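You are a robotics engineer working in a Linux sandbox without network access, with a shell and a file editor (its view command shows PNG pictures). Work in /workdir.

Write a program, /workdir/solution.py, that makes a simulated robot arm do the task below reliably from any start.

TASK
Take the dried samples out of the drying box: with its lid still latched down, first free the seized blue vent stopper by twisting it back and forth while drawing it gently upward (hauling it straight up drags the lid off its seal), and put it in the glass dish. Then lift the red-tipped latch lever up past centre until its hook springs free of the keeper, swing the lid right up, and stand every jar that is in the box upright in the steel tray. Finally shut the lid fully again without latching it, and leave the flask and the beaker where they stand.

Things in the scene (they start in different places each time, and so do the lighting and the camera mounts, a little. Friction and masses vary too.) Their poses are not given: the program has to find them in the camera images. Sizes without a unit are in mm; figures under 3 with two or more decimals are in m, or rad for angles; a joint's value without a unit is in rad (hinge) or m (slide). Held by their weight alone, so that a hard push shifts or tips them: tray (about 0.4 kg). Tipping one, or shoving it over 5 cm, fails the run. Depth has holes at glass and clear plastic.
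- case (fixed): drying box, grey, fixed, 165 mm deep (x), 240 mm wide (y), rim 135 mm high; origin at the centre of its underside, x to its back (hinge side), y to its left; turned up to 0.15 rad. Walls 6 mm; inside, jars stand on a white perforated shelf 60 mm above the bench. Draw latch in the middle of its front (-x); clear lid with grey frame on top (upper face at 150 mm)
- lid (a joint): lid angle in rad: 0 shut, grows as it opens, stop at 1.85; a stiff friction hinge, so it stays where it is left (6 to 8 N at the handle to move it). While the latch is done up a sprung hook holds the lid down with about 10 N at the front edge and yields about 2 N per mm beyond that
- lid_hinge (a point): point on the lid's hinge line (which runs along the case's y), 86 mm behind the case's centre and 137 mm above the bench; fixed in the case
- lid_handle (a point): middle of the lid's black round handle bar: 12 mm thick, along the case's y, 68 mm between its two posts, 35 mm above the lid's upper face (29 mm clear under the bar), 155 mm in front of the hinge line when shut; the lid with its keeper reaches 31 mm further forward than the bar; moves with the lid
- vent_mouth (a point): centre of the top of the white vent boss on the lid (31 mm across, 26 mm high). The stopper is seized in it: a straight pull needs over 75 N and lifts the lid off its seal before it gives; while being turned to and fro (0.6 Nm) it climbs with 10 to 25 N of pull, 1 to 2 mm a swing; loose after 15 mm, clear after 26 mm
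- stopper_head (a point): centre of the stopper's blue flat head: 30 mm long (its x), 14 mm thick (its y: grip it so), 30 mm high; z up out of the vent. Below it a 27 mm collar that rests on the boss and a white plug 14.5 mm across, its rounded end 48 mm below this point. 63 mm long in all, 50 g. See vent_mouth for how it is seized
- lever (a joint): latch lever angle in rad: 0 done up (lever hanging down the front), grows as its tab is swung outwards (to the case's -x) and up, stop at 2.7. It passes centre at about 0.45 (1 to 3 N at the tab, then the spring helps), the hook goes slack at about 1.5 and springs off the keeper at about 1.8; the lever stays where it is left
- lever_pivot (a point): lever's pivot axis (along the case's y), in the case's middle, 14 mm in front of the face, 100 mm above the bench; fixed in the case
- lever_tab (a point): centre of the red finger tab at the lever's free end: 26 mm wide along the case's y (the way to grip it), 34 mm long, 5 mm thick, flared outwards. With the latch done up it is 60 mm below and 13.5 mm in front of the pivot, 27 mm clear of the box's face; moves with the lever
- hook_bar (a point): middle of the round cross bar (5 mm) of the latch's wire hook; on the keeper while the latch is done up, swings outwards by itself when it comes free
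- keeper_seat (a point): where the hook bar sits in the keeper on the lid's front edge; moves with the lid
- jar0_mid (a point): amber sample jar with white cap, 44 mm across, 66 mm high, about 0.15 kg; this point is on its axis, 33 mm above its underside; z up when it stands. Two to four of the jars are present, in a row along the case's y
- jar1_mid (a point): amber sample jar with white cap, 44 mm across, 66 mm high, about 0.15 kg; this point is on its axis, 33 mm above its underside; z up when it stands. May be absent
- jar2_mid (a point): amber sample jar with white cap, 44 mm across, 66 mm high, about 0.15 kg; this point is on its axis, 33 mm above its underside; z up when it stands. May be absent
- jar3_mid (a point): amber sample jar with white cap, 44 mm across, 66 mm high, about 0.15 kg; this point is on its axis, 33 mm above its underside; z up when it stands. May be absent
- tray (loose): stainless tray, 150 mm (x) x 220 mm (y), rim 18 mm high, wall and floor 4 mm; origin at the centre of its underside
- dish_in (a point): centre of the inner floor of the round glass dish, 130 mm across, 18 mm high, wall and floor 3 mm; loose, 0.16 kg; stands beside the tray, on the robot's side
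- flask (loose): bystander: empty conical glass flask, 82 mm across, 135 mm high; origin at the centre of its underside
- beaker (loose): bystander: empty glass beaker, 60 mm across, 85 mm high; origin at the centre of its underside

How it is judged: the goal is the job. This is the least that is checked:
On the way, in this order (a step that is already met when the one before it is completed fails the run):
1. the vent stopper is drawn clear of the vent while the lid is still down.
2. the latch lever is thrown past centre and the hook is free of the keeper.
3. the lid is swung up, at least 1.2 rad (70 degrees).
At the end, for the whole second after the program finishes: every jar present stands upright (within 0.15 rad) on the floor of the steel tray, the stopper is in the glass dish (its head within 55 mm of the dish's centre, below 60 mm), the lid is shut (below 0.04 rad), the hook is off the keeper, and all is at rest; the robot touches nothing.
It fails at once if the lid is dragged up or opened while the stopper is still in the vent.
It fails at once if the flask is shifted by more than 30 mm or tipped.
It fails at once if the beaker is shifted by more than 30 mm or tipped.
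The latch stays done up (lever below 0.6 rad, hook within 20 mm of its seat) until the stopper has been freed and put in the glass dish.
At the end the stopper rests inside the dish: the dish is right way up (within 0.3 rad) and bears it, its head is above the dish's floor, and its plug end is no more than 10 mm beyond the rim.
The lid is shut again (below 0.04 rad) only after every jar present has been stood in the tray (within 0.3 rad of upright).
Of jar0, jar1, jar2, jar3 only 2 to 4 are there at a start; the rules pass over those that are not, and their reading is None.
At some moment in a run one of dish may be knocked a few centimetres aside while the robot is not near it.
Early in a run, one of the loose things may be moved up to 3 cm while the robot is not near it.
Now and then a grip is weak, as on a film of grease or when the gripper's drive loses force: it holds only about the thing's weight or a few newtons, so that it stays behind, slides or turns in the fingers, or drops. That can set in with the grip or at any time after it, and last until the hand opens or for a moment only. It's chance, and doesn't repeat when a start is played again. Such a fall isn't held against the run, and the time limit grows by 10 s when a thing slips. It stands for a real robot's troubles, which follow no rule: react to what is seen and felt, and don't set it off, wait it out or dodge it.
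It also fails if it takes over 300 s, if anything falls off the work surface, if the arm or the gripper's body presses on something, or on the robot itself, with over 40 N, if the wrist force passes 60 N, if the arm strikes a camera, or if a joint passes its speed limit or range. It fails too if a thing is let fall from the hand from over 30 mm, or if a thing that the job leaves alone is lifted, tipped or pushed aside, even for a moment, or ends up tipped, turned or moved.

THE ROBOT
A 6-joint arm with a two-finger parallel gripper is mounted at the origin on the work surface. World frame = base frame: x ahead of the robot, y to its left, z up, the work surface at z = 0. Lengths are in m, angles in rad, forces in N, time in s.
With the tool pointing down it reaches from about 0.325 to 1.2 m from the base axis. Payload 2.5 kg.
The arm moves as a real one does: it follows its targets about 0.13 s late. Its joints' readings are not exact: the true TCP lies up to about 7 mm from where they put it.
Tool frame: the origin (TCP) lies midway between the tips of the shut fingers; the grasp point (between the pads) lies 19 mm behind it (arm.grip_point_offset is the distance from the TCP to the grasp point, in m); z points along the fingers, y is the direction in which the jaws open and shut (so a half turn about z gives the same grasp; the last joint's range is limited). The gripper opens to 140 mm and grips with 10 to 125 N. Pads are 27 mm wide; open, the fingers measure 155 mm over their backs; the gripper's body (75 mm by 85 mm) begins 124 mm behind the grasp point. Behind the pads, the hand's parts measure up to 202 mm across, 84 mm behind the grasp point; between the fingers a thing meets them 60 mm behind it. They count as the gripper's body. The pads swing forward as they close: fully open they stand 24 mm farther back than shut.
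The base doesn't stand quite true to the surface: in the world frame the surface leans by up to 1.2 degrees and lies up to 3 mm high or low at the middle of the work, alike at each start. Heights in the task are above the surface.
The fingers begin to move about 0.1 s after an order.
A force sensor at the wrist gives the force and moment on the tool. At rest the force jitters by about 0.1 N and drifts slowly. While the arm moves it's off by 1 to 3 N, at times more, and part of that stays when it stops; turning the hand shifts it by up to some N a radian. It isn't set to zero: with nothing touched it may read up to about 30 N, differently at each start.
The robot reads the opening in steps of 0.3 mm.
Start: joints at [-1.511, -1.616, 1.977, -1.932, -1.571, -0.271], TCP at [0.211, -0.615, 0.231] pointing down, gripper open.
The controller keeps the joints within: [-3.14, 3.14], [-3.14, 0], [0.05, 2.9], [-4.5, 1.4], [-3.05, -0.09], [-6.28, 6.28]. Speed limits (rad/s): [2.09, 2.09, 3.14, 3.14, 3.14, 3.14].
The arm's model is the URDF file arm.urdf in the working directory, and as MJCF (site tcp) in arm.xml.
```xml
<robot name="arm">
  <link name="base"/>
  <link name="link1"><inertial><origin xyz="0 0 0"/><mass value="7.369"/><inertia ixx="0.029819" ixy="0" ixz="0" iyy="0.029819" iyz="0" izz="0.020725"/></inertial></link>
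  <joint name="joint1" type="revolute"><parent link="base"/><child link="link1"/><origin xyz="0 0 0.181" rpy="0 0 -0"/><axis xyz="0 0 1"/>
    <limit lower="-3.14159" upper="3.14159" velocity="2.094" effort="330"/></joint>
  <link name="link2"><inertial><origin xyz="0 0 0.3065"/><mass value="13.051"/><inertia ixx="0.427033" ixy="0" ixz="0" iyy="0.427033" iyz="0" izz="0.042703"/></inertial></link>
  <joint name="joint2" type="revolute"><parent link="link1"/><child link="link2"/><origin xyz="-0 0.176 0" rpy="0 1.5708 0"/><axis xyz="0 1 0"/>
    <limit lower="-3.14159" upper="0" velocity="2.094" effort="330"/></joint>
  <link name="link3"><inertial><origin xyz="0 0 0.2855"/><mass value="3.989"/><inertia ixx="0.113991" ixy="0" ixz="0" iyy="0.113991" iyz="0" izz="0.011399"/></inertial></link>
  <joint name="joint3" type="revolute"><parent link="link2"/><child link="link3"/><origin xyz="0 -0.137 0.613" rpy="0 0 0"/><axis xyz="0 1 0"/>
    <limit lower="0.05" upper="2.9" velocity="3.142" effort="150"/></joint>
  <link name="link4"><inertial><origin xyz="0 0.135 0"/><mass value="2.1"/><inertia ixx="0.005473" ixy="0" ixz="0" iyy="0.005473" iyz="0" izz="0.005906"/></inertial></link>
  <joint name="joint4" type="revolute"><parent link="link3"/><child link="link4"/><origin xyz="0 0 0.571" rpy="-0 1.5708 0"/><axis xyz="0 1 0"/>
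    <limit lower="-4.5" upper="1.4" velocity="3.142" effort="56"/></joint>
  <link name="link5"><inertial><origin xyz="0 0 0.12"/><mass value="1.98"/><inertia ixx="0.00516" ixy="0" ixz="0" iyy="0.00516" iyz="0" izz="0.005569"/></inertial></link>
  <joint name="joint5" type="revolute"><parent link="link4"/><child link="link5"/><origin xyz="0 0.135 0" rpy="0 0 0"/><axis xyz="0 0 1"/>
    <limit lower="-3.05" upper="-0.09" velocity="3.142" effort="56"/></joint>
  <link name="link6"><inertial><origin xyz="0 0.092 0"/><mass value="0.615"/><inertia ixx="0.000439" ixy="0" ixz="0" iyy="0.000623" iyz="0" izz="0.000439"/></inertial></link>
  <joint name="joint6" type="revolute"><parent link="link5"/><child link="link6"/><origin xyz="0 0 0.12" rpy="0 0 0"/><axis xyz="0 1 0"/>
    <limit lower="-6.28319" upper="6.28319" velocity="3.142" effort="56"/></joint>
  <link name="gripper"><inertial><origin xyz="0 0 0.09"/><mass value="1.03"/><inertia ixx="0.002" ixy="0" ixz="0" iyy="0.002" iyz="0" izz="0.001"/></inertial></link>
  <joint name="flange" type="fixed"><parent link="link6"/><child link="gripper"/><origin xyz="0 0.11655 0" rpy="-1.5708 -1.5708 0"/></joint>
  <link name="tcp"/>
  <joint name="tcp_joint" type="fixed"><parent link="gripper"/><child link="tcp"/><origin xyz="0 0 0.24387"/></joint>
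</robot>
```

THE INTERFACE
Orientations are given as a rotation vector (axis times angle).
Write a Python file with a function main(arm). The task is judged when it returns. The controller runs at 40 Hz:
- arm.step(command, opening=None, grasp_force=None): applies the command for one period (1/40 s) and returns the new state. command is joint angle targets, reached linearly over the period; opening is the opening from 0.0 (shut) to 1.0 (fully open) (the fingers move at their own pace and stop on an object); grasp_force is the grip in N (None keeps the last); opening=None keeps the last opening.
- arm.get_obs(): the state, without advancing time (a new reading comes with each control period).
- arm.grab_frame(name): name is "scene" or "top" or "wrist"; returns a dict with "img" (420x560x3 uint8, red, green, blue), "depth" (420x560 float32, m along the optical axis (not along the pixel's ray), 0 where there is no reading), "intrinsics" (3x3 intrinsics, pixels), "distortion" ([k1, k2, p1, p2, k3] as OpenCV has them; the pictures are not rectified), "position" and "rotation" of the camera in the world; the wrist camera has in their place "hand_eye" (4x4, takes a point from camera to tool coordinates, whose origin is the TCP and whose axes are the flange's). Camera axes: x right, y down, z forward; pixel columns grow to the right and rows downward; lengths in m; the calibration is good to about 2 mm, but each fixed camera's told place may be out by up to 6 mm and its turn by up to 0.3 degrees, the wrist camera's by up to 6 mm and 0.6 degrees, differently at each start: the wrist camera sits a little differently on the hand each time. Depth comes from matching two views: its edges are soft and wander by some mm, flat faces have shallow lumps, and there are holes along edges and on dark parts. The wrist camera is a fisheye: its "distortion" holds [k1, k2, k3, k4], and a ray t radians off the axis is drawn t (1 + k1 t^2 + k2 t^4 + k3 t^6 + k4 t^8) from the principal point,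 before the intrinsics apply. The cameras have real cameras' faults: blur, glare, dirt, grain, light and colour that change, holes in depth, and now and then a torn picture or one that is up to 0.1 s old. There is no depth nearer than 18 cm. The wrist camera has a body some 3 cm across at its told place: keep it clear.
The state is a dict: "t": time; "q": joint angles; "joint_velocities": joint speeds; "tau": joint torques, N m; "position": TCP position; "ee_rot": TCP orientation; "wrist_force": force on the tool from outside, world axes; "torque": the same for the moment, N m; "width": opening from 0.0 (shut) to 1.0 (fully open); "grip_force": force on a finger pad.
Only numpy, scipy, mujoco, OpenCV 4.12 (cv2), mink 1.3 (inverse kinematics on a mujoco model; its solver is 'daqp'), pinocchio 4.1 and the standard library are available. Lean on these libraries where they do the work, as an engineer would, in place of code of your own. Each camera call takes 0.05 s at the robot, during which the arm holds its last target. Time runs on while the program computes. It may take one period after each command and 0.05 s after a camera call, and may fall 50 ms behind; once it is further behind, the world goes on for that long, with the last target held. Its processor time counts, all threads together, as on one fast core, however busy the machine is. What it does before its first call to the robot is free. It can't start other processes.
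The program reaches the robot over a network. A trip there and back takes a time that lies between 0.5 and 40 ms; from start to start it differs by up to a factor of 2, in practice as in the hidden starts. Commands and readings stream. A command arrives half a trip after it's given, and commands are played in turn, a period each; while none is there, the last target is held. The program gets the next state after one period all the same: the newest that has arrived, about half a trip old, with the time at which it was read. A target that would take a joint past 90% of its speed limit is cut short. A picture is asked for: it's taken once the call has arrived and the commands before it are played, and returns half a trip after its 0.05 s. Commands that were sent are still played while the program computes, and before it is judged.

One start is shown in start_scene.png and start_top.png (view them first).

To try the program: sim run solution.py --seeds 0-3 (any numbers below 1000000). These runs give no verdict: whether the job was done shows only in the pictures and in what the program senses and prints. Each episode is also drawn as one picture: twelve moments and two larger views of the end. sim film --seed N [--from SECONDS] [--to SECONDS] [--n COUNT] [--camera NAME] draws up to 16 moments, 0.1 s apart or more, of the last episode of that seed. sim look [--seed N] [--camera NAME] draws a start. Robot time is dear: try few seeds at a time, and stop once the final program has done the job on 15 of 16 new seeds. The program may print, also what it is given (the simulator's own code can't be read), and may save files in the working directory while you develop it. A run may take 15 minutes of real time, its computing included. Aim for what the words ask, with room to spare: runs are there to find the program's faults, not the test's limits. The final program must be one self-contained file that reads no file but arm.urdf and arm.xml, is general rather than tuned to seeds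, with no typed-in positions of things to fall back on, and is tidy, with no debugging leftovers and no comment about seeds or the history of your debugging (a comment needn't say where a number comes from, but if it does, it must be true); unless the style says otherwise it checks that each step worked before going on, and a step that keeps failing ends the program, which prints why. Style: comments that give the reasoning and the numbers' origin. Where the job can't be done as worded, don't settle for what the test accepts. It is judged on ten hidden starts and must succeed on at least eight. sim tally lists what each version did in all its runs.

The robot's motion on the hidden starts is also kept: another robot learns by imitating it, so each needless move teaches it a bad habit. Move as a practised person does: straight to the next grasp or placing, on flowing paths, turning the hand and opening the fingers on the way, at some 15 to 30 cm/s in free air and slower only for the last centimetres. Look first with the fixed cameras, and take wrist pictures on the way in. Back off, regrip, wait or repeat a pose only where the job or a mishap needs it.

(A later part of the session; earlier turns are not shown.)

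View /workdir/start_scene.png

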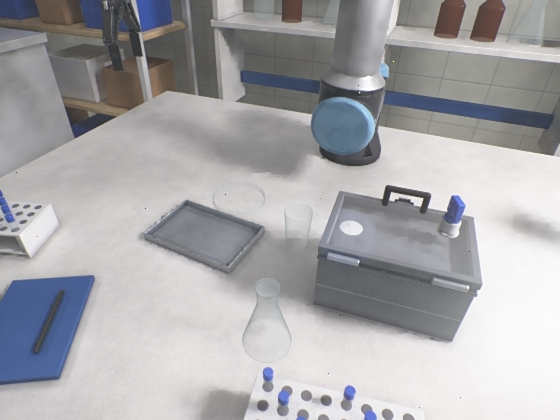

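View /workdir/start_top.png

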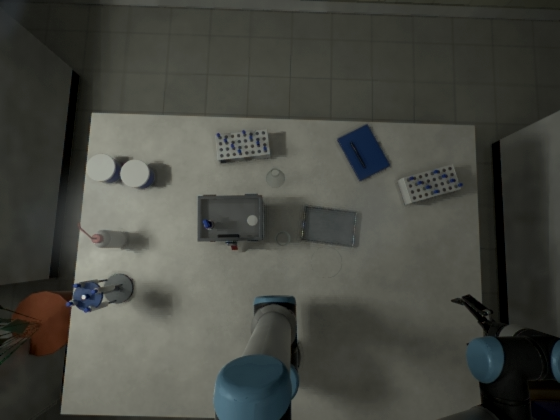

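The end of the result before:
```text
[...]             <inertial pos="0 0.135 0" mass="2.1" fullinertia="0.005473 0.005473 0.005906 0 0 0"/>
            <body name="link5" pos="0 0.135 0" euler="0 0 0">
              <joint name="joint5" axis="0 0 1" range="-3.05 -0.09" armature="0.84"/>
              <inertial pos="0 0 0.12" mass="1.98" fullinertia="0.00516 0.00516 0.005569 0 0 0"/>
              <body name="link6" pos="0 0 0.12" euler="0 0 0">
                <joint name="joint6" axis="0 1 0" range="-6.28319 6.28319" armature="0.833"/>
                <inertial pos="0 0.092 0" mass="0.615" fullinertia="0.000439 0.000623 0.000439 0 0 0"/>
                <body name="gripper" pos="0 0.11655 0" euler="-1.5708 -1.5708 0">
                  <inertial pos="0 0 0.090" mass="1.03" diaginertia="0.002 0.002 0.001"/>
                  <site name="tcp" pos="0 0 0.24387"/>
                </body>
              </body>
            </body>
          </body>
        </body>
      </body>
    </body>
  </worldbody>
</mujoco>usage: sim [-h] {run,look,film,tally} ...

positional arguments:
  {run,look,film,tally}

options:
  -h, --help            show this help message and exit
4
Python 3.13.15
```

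```bash
cd /workdir; for c in run look film tally; do sim $c --help; done; ls pics; python -c "
import cv2,scipy,mujoco,numpy;print(cv2.__version__,scipy.__version__,mujoco.__version__,numpy.__version__)
import matplotlib"; sim tally
```

```text
usage: sim run [-h] [--seeds SEEDS] [--film] program

positional arguments:
  program

options:
  -h, --help     show this help message and exit
  --seeds SEEDS
  --film
usage: sim look [-h] [--seed SEED] [--camera CAMERA]

options:
  -h, --help       show this help message and exit
  --seed SEED
  --camera CAMERA
usage: sim film [-h] [--seed SEED] [--from START] [--to STOP] [--n N]
                [--camera CAMERA]

options:
  -h, --help       show this help message and exit
  --seed SEED
  --from START
  --to STOP
  --n N
  --camera CAMERA
usage: sim tally [-h] [program]

positional arguments:
  program

options:
  -h, --help  show this help message and exit
4.12.0 1.16.1 3.10.0 2.3.5
no runs yet
Traceback (most recent call last):
  File "<string>", line 3, in <module>
    import matplotlib
ModuleNotFoundError: No module named 'matplotlib'
```

```bash
cd /workdir; for s in 1 2 3; do sim look --seed $s; done; sim look --seed 1 --camera wrist; ls -la pics
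```

```text
picture: /workdir/pics/look_1.png
picture: /workdir/pics/look_2.png
picture: /workdir/pics/look_3.png
picture: /workdir/pics/look_4.png
total 1076
drwxr-xr-x 2 agent agent   4096 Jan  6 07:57 .
drwxr-xr-x 3 agent agent   4096 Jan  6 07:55 ..
-rw-r--r-- 1 agent agent 269186 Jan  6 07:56 look_1.png
-rw-r--r-- 1 agent agent 271523 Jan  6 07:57 look_2.png
-rw-r--r-- 1 agent agent 274764 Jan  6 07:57 look_3.png
-rw-r--r-- 1 agent agent 269254 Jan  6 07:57 look_4.png
```

```bash
cd /workdir; python -c "
import cv2,numpy as np
I=[cv2.imread(f'pics/look_{i}.png') for i in (1,2,3,4)]
print([i.shape for i in I])
cv2.imwrite('m.png',cv2.resize(np.vstack([np.hstack(I[:2]),np.hstack(I[2:])]),None,fx=1.5,fy=1.5,interpolation=cv2.INTER_CUBIC))"
```

View /workdir/m.png

```text
[(420, 560, 3), (420, 560, 3), (420, 560, 3), (420, 560, 3)]
```

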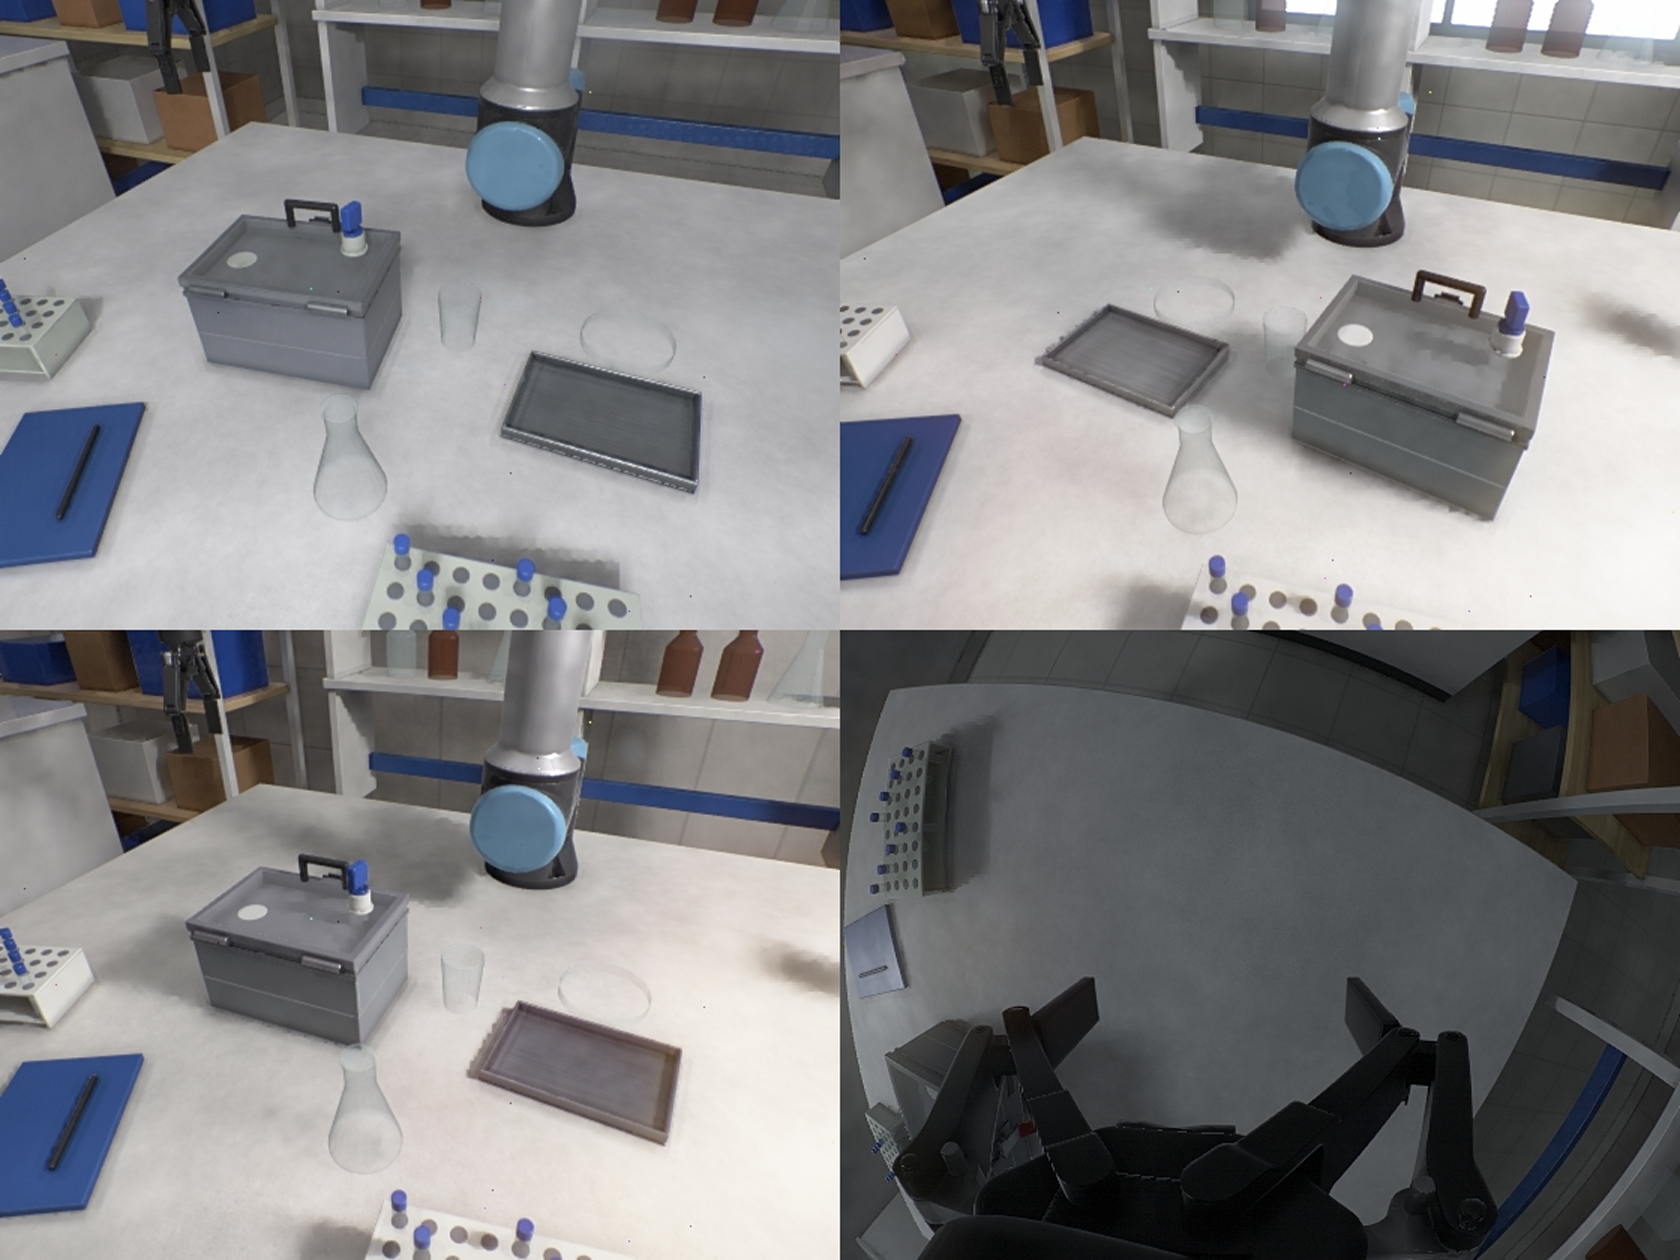

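```bash
cd /workdir; mkdir -p data dev; cat > dev/cap.py <<'E'
import pickle,time,os,numpy as np
def main(arm):
    o=arm.get_obs()
    fr={n:[arm.grab_frame(n) for _ in range(3)] for n in ("scene","top")}
    fr['wrist']=[arm.grab_frame('wrist')]
    tag="%.5f"%fr['top'][0]['position'][0]
    pickle.dump((o,fr),open(f'/workdir/data/cap_{tag}.pkl','wb'))
    print(tag,o, arm.grip_point_offset, [a for a in dir(arm) if a[0]!='_'])
    for n in fr: print(n,{k:v for k,v in fr[n][0].items() if k not in('img','depth')})
E
time sim run dev/cap.py --seeds 0-7 > cap.log; head -80 cap.log; grep -E "^ *[0-9]\.[0-9]+ \{|seed" cap.log | cut -c1-80; ls data
```

```text
seed 0: ran (1.68 s)
  peaks (forces smoothed over 0.04 s; joint_speed as a share of its limit): {'wrist_N': 0.03, 'joint_speed': 0.0}
  printed:
    0.45512 {'t': 0.0, 'q': array([-1.51102054, -1.61631112,  1.97743884, -1.9318922 , -1.57079941,
           -0.27105295]), 'joint_velocities': array([ 1.05599161e-03, -5.07657215e-04, -1.08878317e-03, -7.09412332e-04,
           -1.36834395e-03,  4.36468196e-05]), 'tau': array([ 3.46930820e-01, -4.08616012e+01, -4.44848582e+01, -4.23774759e+00,
            1.88988666e-02,  1.50775158e-03]), 'position': array([ 0.21110146, -0.61475423,  0.23119424]), 'ee_rot': array([-2.55688559e+00,  1.82532108e+00,  3.52131144e-05]), 'wrist_force': array([  6.53681155,  12.58304143, -21.07782421]), 'torque': array([ 0.41234757, -0.01904993,  0.11705263]), 'grip_force': 0.0, 'width': 1.0008} 0.0188 ['IKError', 'get_obs', 'grab_frame', 'grip_point_offset', 'step']
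    scene {'intrinsics': array([[379.84625,   0.     , 276.07   ],
           [  0.     , 379.37375, 211.2325 ],
           [  0.     ,   0.     ,   1.     ]]), 'distortion': array([-0.05518,  0.06231, -0.00017,  0.00153, -0.02112]), 'position': array([1.08979404, 0.16825818, 0.53204794]), 'rotation': array([-1.38439562, -1.96117135,  1.00175342])}
    top {'intrinsics': array([[304.71 ,   0.   , 283.595],
           [  0.   , 304.71 , 213.175],
           [  0.   ,   0.   ,   1.   ]]), 'distortion': array([0., 0., 0., 0., 0.]), 'position': array([ 0.4551215 , -0.00921556,  1.28541499]), 'rotation': array([-2.18593003,  2.1616144 , -0.10472401])}
    wrist {'intrinsics': array([[261.24  ,   0.    , 276.714 ],
           [  0.    , 261.3625, 210.676 ],
           [  0.    ,   0.    ,   1.    ]]), 'distortion': array([-0.0221 , -0.00037, -0.00071, -0.00026]), 'hand_eye': array([[-6.58680766e-04, -9.76894907e-01, -2.13719224e-01,
             6.99112421e-02],
           [ 9.99999705e-01, -5.59019053e-04, -5.26755172e-04,
             1.67570538e-02],
           [ 3.95111326e-04, -2.13719508e-01,  9.76894987e-01,
            -2.22730371e-01],
           [ 0.00000000e+00,  0.00000000e+00,  0.00000000e+00,
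             1.00000000e+00]])}
seed 1: ran (1.7 s)
  peaks (forces smoothed over 0.04 s; joint_speed as a share of its limit): {'wrist_N': 0.03, 'joint_speed': 0.0}
  printed:
    0.45437 {'t': 0.0, 'q': array([-1.51099585, -1.6162885 ,  1.97740442, -1.93191677, -1.57079244,
           -0.27098767]), 'joint_velocities': array([ 4.96471900e-05,  2.01745419e-04, -8.74147257e-04, -1.64313952e-04,
            1.43199846e-03,  1.31342238e-03]), 'tau': array([ 3.47754358e-01, -4.08665811e+01, -4.44829786e+01, -4.23718361e+00,
            2.30954313e-02,  3.52519368e-03]), 'position': array([ 0.2111209 , -0.61477815,  0.23120553]), 'ee_rot': array([ 2.55686624e+00, -1.82538563e+00,  9.21521346e-06]), 'wrist_force': array([  1.87915247, -11.98202734,  -5.43483094]), 'torque': array([ 0.03231788, -0.00289472,  0.02529843]), 'grip_force': 0.0, 'width': 1.0008} 0.0188 ['IKError', 'get_obs', 'grab_frame', 'grip_point_offset', 'step']
    scene {'intrinsics': array([[379.84625,   0.     , 276.07   ],
           [  0.     , 379.37375, 211.2325 ],
           [  0.     ,   0.     ,   1.     ]]), 'distortion': array([-0.05518,  0.06231, -0.00017,  0.00153, -0.02112]), 'position': array([1.07394774, 0.18900754, 0.53252579]), 'rotation': array([-1.38381014, -2.03065693,  1.00940221])}
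    top {'intrinsics': array([[304.71 ,   0.   , 283.595],
           [  0.   , 304.71 , 213.175],
           [  0.   ,   0.   ,   1.   ]]), 'distortion': array([0., 0., 0., 0., 0.]), 'position': array([0.45436815, 0.01140897, 1.26724847]), 'rotation': array([-2.20136598,  2.16678746, -0.13704918])}
    wrist {'intrinsics': array([[261.24  ,   0.    , 276.714 ],
           [  0.    , 261.3625, 210.676 ],
           [  0.    ,   0.    ,   1.    ]]), 'distortion': array([-0.0221 , -0.00037, -0.00071, -0.00026]), 'hand_eye': array([[-6.58680766e-04, -9.76894907e-01, -2.13719224e-01,
             6.99119138e-02],
           [ 9.99999705e-01, -5.59019053e-04, -5.26755172e-04,
             1.67505456e-02],
           [ 3.95111326e-04, -2.13719508e-01,  9.76894987e-01,
            -2.22730357e-01],
           [ 0.00000000e+00,  0.00000000e+00,  0.00000000e+00,
             1.00000000e+00]])}
seed 2: ran (1.69 s)
  peaks (forces smoothed over 0.04 s; joint_speed as a share of its limit): {'wrist_N': 0.03, 'joint_speed': 0.0}
  printed:
    0.45220 {'t': 0.0, 'q': array([-1.51096263, -1.61628766,  1.97742029, -1.9318945 , -1.57081929,
           -0.27096787]), 'joint_velocities': array([-0.00013183, -0.00070684,  0.00129397,  0.00042131,  0.00072686,
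           -0.00102641]), 'tau': array([ 3.46944463e-01, -4.08699286e+01, -4.44850066e+01, -4.23782330e+00,
            1.92434608e-02, -2.74690550e-03]), 'position': array([ 0.21113065, -0.61475484,  0.23119195]), 'ee_rot': array([-2.55686930e+00,  1.82536191e+00,  6.20848059e-05]), 'wrist_force': array([ -0.48856805,  -4.57720579, -18.08475893]), 'torque': array([ 0.10122489, -0.27315495,  0.0671529 ]), 'grip_force': 0.0, 'width': 1.0008} 0.0188 ['IKError', 'get_obs', 'grab_frame', 'grip_point_offset', 'step']
    scene {'intrinsics': array([[379.84625,   0.     , 276.07   ],
           [  0.     , 379.37375, 211.2325 ],
           [  0.     ,   0.     ,   1.     ]]), 'distortion': array([-0.05518,  0.06231, -0.00017,  0.00153, -0.02112]), 'position': array([1.06228136, 0.19448082, 0.52667071]), 'rotation': array([-1.33971398, -1.99950825,  1.01372139])}
    top {'intrinsics': array([[304.71 ,   0.   , 283.595],
           [  0.   , 304.71 , 213.175],
           [  0.   ,   0.   ,   1.   ]]), 'distortion': array([0., 0., 0., 0., 0.]), 'position': array([ 0.45219514, -0.01724603,  1.26858942]), 'rotation': array([-2.16225712,  2.16029942, -0.06838047])}
    wrist {'intrinsics': array([[261.24  ,   0.    , 276.714 ],
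           [  0.    , 261.3625, 210.676 ],
           [  0.    ,   0.    ,   1.    ]]), 'distortion': array([-0.0221 , -0.00037, -0.00071, -0.00026]), 'hand_eye': array([[-6.58680766e-04, -9.76894907e-01, -2.13719224e-01,
             6.99075415e-02],
           [ 9.99999705e-01, -5.59019053e-04, -5.26755172e-04,
             1.67547694e-02],
           [ 3.95111326e-04, -2.13719508e-01,  9.76894987e-01,
            -2.22735773e-01],
           [ 0.00000000e+00,  0.00000000e+00,  0.00000000e+00,
             1.00000000e+00]])}
seed 3: ran (1.69 s)
  peaks (forces smoothed over 0.04 s; joint_speed as a share of its limit): {'wrist_N': 0.03, 'joint_speed': 0.0}
  printed:
    0.48130 {'t': 0.0, 'q': array([-1.51098657, -1.6162921 ,  1.97739564, -1.93189731, -1.57075922,
           -0.27100068]), 'joint_velocities': array([-0.00037149,  0.00067232,  0.00052781,  0.000711  , -0.00044241,
           -0.00068467]), 'tau': array([ 3.43765943e-01, -4.08755529e+01, -4.44858622e+01, -4.23356269e+00,
            2.10355389e-02, -5.55924816e-04]), 'position': array([ 0.21113842, -0.61477322,  0.23121119]), 'ee_rot': array([-2.55686685e+00,  1.82534305e+00, -4.27961629e-05]), 'wrist_force': array([ 5.93508405, -0.0211876 ,  0.55949022]), 'torque': array([-0.00885762, -0.07621069,  0.05106498]), 'grip_force': 0.0, 'width': 1.0008} 0.0188 ['IKError', 'get_obs', 'grab_frame', 'grip_point_offset', 'step']
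    scene {'intrinsics': array([[379.84625,   0.     , 276.07   ],
           [  0.     , 379.37375, 211.2325 ],
           [  0.     ,   0.     ,   1.     ]]), 'distortion': array([-0.05518,  0.06231, -0.00017,  0.00153, -0.02112]), 'position': array([1.07929251, 0.19427251, 0.5272467 ]), 'rotation': array([-1.32809267, -1.99347242,  1.06136221])}
    top {'intrinsics': array([[304.71 ,   0.   , 283.595],
seed 0: ran (1.68 s)
    0.45512 {'t': 0.0, 'q': array([-1.51102054, -1.61631112,  1.97743884, -1.931
seed 1: ran (1.7 s)
    0.45437 {'t': 0.0, 'q': array([-1.51099585, -1.6162885 ,  1.97740442, -1.931
seed 2: ran (1.69 s)
    0.45220 {'t': 0.0, 'q': array([-1.51096263, -1.61628766,  1.97742029, -1.931
seed 3: ran (1.69 s)
    0.48130 {'t': 0.0, 'q': array([-1.51098657, -1.6162921 ,  1.97739564, -1.931
seed 4: ran (1.69 s)
    0.47121 {'t': 0.0, 'q': array([-1.51099004, -1.61628746,  1.97741333, -1.931
seed 5: ran (1.68 s)
    0.45840 {'t': 0.0, 'q': array([-1.51098471, -1.61631364,  1.97740691, -1.931
seed 6: ran (1.69 s)
    0.45001 {'t': 0.0, 'q': array([-1.51102275, -1.61631769,  1.97740602, -1.931
seed 7: ran (1.69 s)
    0.43928 {'t': 0.0, 'q': array([-1.51101371, -1.61628662,  1.97740076, -1.931
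cap_0.43928.pkl
cap_0.45001.pkl
cap_0.45220.pkl
cap_0.45437.pkl
cap_0.45512.pkl
cap_0.45840.pkl
cap_0.47121.pkl
cap_0.48130.pkl

real	0m23.596s
user	0m0.026s
sys	0m0.013s
```

```bash
cd /workdir; i=0; for t in 0.45512 0.45437 0.45220 0.48130 0.47121 0.45840 0.45001 0.43928; do mv data/cap_$t.pkl data/cap$i.pkl; i=$((i+1)); done
cat > dev/v1.py <<'E'
import pickle,cv2,numpy as np,sys
from scipy.spatial.transform import Rotation as Rot
def cloud(f):
    u,v=np.meshgrid(np.arange(560.),np.arange(420.))
    n=cv2.undistortPoints(np.stack([u,v],-1).reshape(-1,1,2),f['intrinsics'],f['distortion']).reshape(420,560,2)
    p=np.dstack([n,np.ones((420,560))])*f['depth'][...,None]
    return p@Rot.from_rotvec(f['rotation']).as_matrix().T+f['position']
rows=[]
for s in map(int,sys.argv[1:]):
    o,fr=pickle.load(open(f'data/cap{s}.pkl','rb'))
    r=[]
    for n,(a,b,c,d) in (('scene',(100,400,100,500)),('top',(150,300,180,380))):
        f=fr[n][0];P=cloud(f)
        h=cv2.applyColorMap(np.clip((P[...,2]+.02)/.22*255,0,255).astype('u1'),cv2.COLORMAP_TURBO);h[f['depth']==0]=0
        for im in (f['img'][...,::-1],h): r.append(cv2.resize(im[a:b,c:d],(500,375),interpolation=cv2.INTER_CUBIC))
    rows.append(np.hstack(r))
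cv2.imwrite('m.png',np.vstack(rows))
E
python dev/v1.py 0 1 2 3; cp m.png m2.png;python dev/v1.py 4 5 6 7
```

View /workdir/m2.png

View /workdir/m.png

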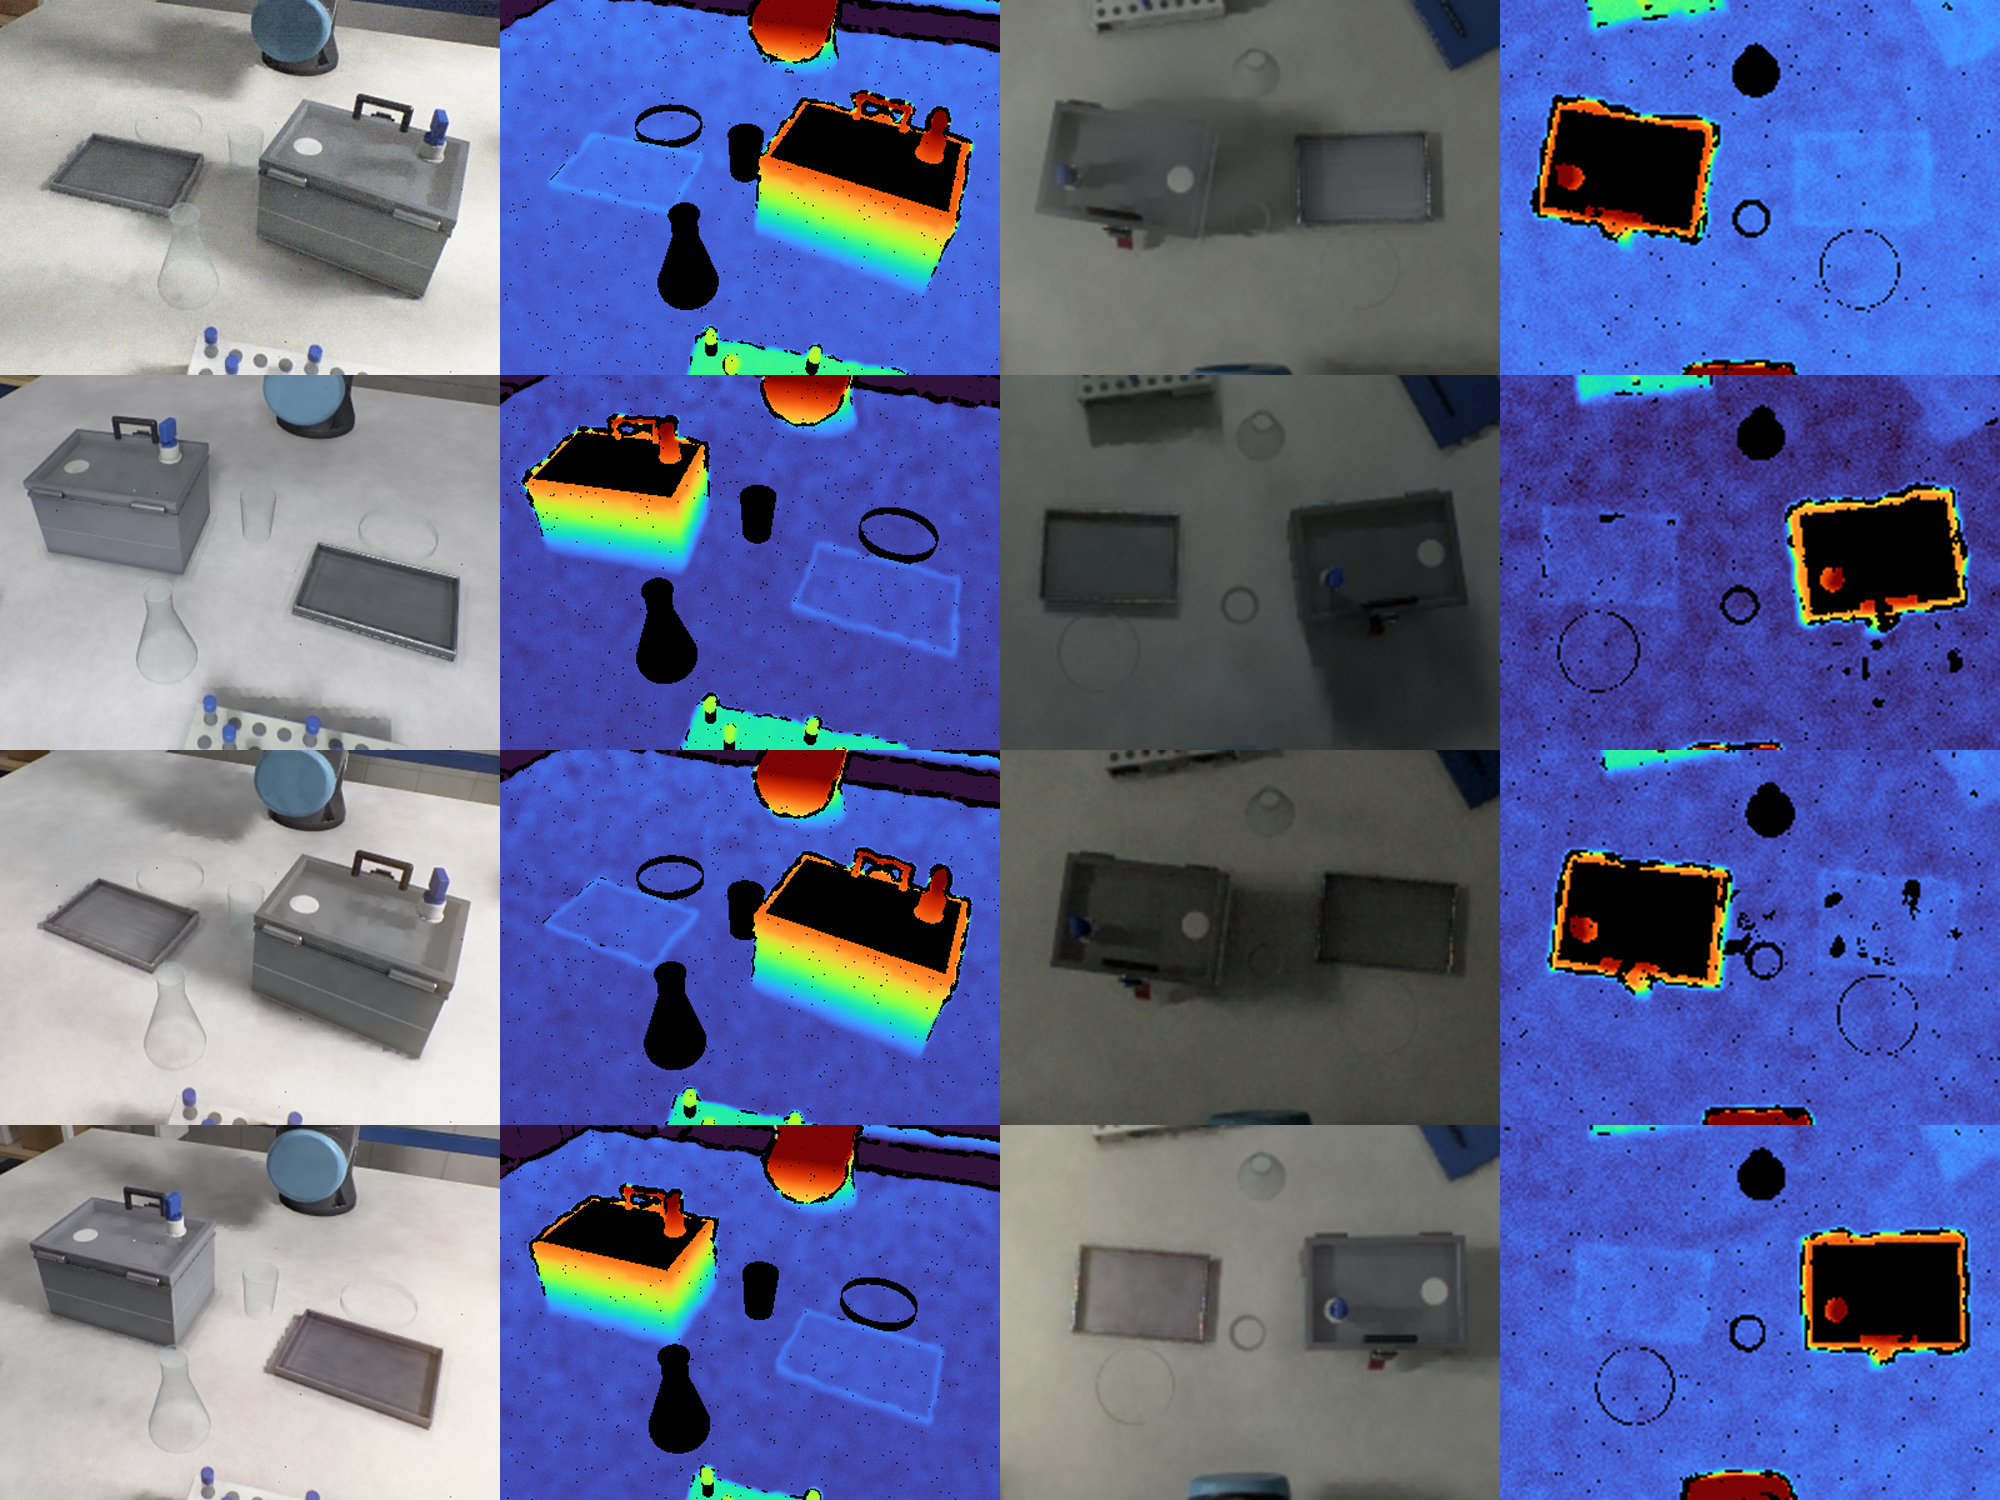

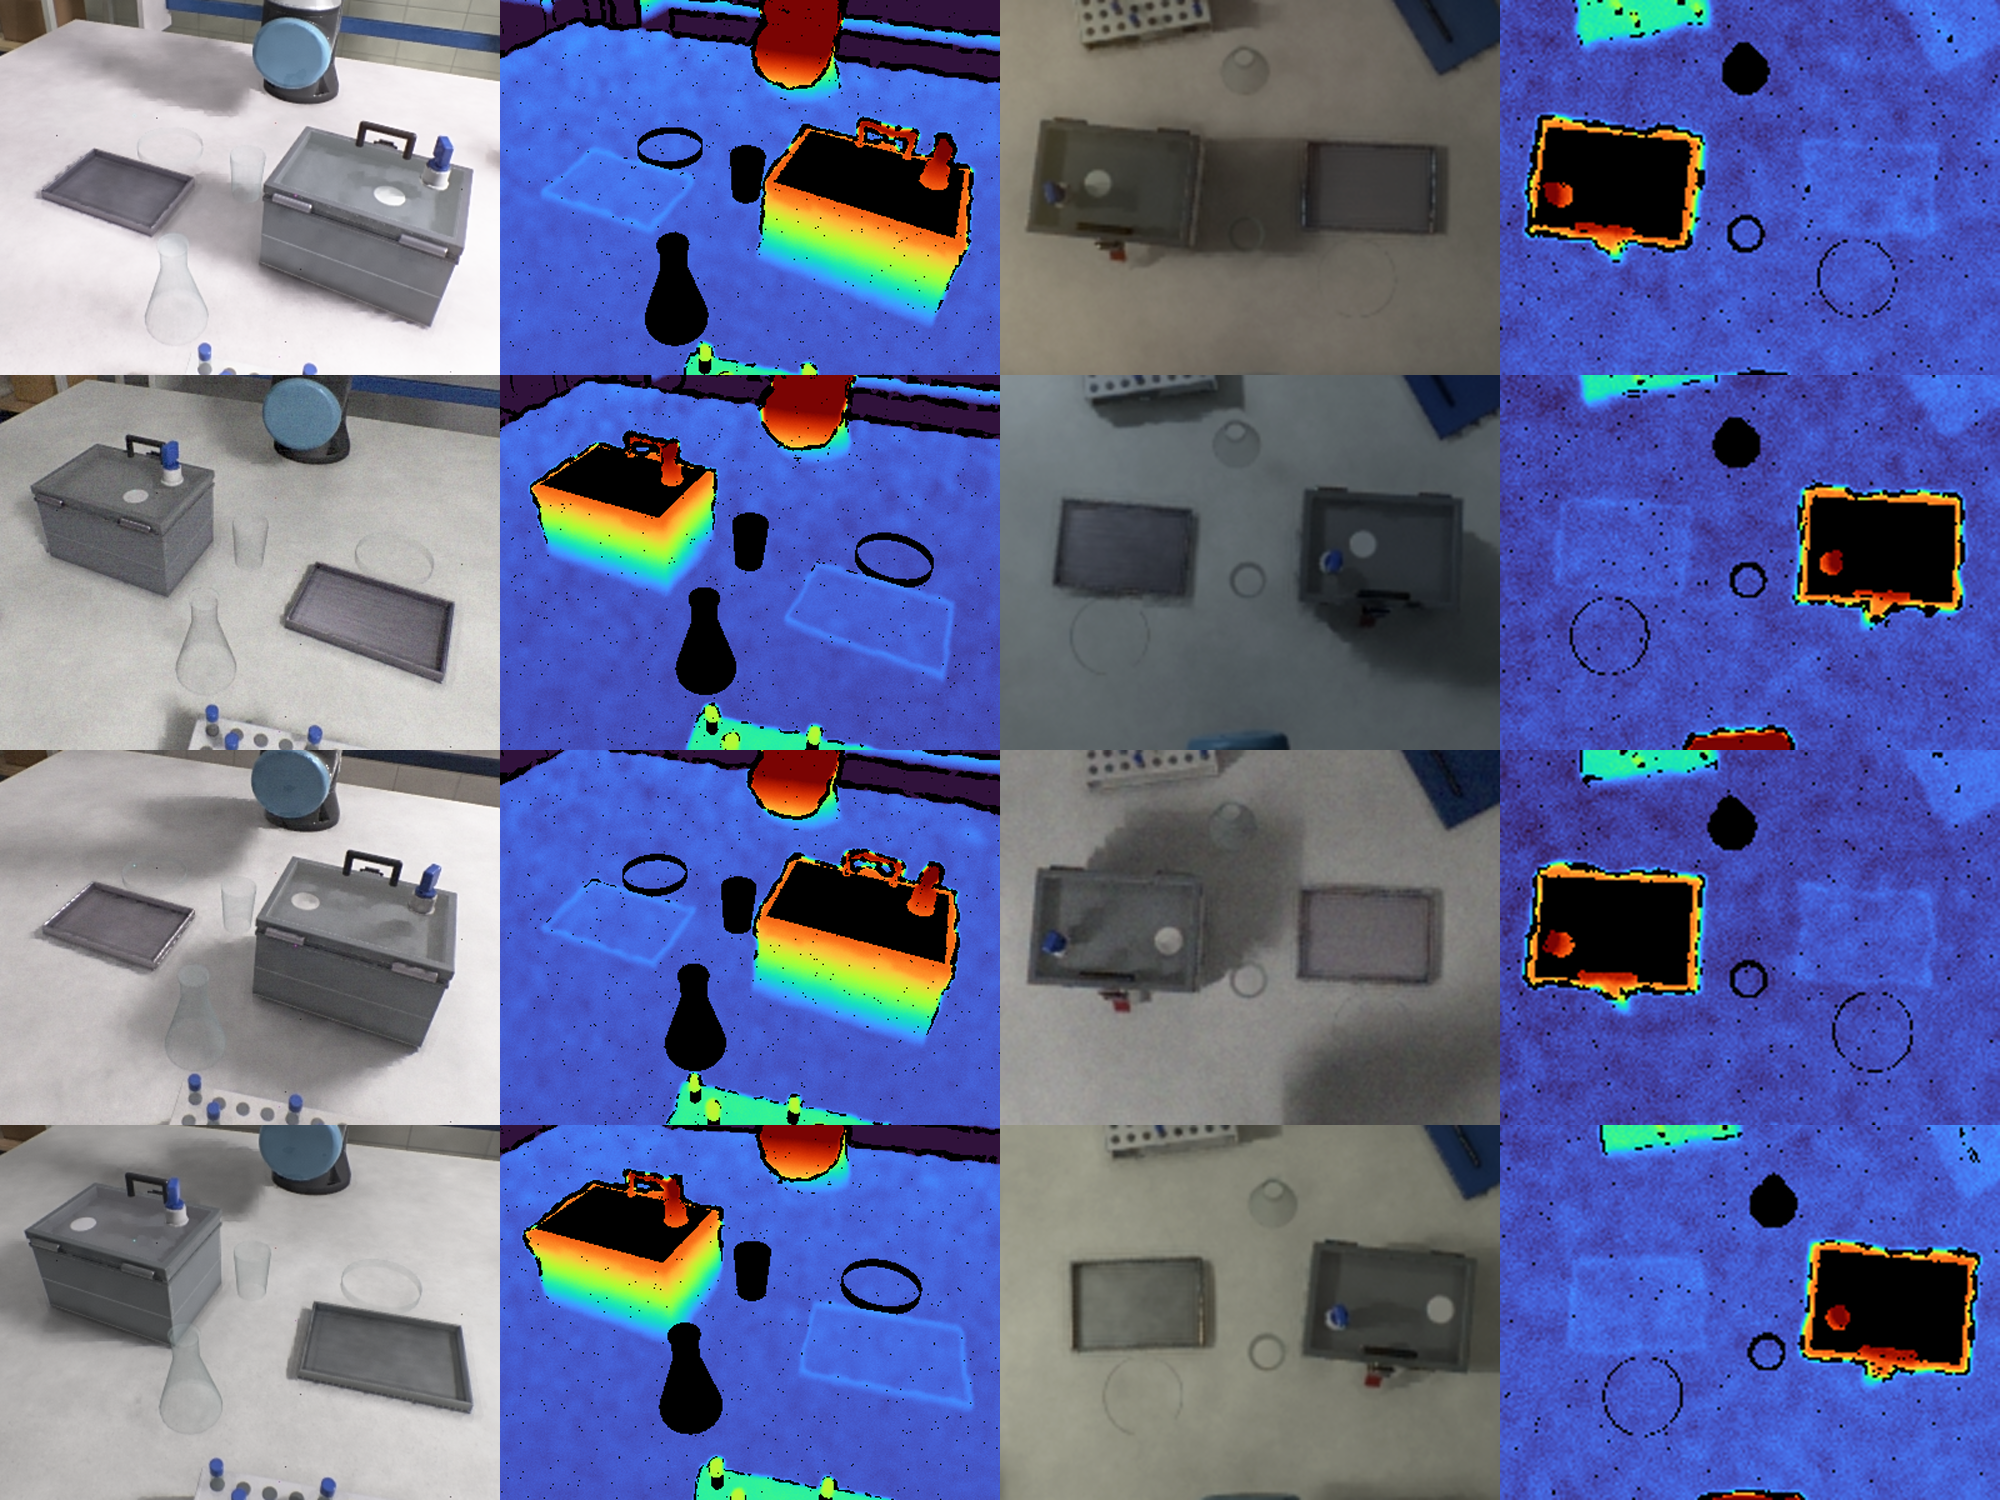

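```bash
cd /workdir; cat > dev/v2.py <<'E'
import pickle,cv2,numpy as np,sys
from scipy.spatial.transform import Rotation as Rot
from scipy.optimize import least_squares
def cloud(f):
    u,v=np.meshgrid(np.arange(560.),np.arange(420.))
    n=cv2.undistortPoints(np.stack([u,v],-1).reshape(-1,1,2),f['intrinsics'],f['distortion']).reshape(420,560,2)
    p=np.dstack([n,np.ones((420,560))])*f['depth'][...,None]
    return p@Rot.from_rotvec(f['rotation']).as_matrix().T+f['position']
rows=[]
for s in range(8):
    o,fr=pickle.load(open(f'data/cap{s}.pkl','rb'))
    for n in('top','scene'):
        f=fr[n][0];P=cloud(f);ok=(f['depth']>0)&(P[...,0]>.25)&(P[...,0]<.9)&(abs(P[...,1])<.45)
        p=P[ok];A=np.c_[p[:,:2]-[.55,0],np.ones(len(p))];c=np.zeros(3)
        for t in(.02,.01,.005,.004):
            k=abs(A@c-p[:,2])<t;c=np.linalg.lstsq(A[k],p[k,2],rcond=None)[0]
        h=p[:,2]-A@c
        q=p[(h>.11)&(h<.16)&(p[:,0]>.42)&(p[:,0]<.8)]
        r=cv2.minAreaRect(q[:,:2].astype('f4'))
        im=f['img'][ok].astype(int);b=(im[:,2]>1.5*im[:,0]+5)&(h>.17)&(p[:,0]>.42)
        print(s,n,c.round(4),h[k].std().round(4),np.round(r[0],3),np.round(r[1],3),round(r[2],1),np.median(p[b],0).round(3), h[b].max().round(3) if b.any() else 0)
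    f=fr['wrist'][0];im=f['img'][200:330,110:430,::-1];im=np.clip(im/np.percentile(im,90)*200,0,255).astype('u1')
    rows.append(cv2.resize(im,None,fx=3,fy=3,interpolation=cv2.INTER_CUBIC))
cv2.imwrite('m.png',np.hstack([np.vstack(rows[:4]),np.vstack(rows[4:])]))
E
python dev/v2.py
```

View /workdir/m.png

```text
0 top [-0.0084 -0.0043  0.01  ] 0.0021 [0.545 0.194] [0.251 0.192] 80.6 [0.533 0.266 0.221] 0.213
0 scene [-0.0085  0.0005  0.0061] 0.0015 [0.522 0.188] [0.262 0.236] 81.0 [0.544 0.265 0.201] 0.214
1 top [-0.0055  0.0016 -0.0075] 0.0021 [ 0.532 -0.202] [0.192 0.257] 8.5 [ 0.499 -0.125  0.195] 0.213
1 scene [-0.0051 -0.001  -0.0033] 0.0015 [ 0.525 -0.221] [0.227 0.281] 6.7 [ 0.515 -0.128  0.19 ] 0.211
2 top [-0.0047 -0.0022  0.    ] 0.0021 [0.535 0.198] [0.255 0.191] 83.1 [0.524 0.266 0.211] 0.221
2 scene [-0.0087  0.0003 -0.0015] 0.0015 [0.517 0.193] [0.258 0.218] 83.2 [0.523 0.274 0.209] 0.216
3 top [-0.0073 -0.0065  0.0045] 0.0021 [ 0.53  -0.209] [0.194 0.247] 1.0 [ 0.507 -0.13   0.208] 0.213
3 scene [-0.0057 -0.0047 -0.0011] 0.0016 [ 0.523 -0.215] [0.208 0.276] 1.3 [ 0.513 -0.123  0.193] 0.212
4 top [-0.0064 -0.0033 -0.0006] 0.0021 [0.545 0.206] [0.255 0.19 ] 81.5 [nan nan nan] 0
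4 scene [-0.0105 -0.0042  0.0051] 0.0016 [0.532 0.199] [0.264 0.226] 85.5 [0.543 0.278 0.2  ] 0.214
5 top [-0.0046 -0.0023 -0.0022] 0.0021 [ 0.528 -0.208] [0.246 0.197] 87.1 [ 0.512 -0.125  0.203] 0.215
5 scene [-0.0072 -0.0047  0.0011] 0.0016 [ 0.524 -0.228] [0.293 0.209] 86.9 [ 0.521 -0.128  0.197] 0.213
6 top [-0.0043 -0.0065 -0.0037] 0.0021 [0.541 0.196] [0.251 0.192] 86.9 [0.516 0.266 0.207] 0.219
6 scene [-0.0064 -0.0021  0.0032] 0.0016 [0.528 0.191] [0.258 0.22 ] 87.6 [0.53  0.266 0.196] 0.214
7 top [-0.0033 -0.0037  0.0022] 0.0021 [ 0.531 -0.191] [0.249 0.195] 86.2 [ 0.516 -0.109  0.205] 0.213
7 scene [-0.0101 -0.0016  0.0036] 0.0015 [ 0.523 -0.199] [0.287 0.211] 85.4 [ 0.527 -0.101  0.194] 0.212
numpy/_core/fromnumeric.py:3860: RuntimeWarning: Mean of empty slice.
  return _methods._mean(a, axis=axis, dtype=dtype,
numpy/_core/_methods.py:136: RuntimeWarning: invalid value encountered in divide
  ret = um.true_divide(
```

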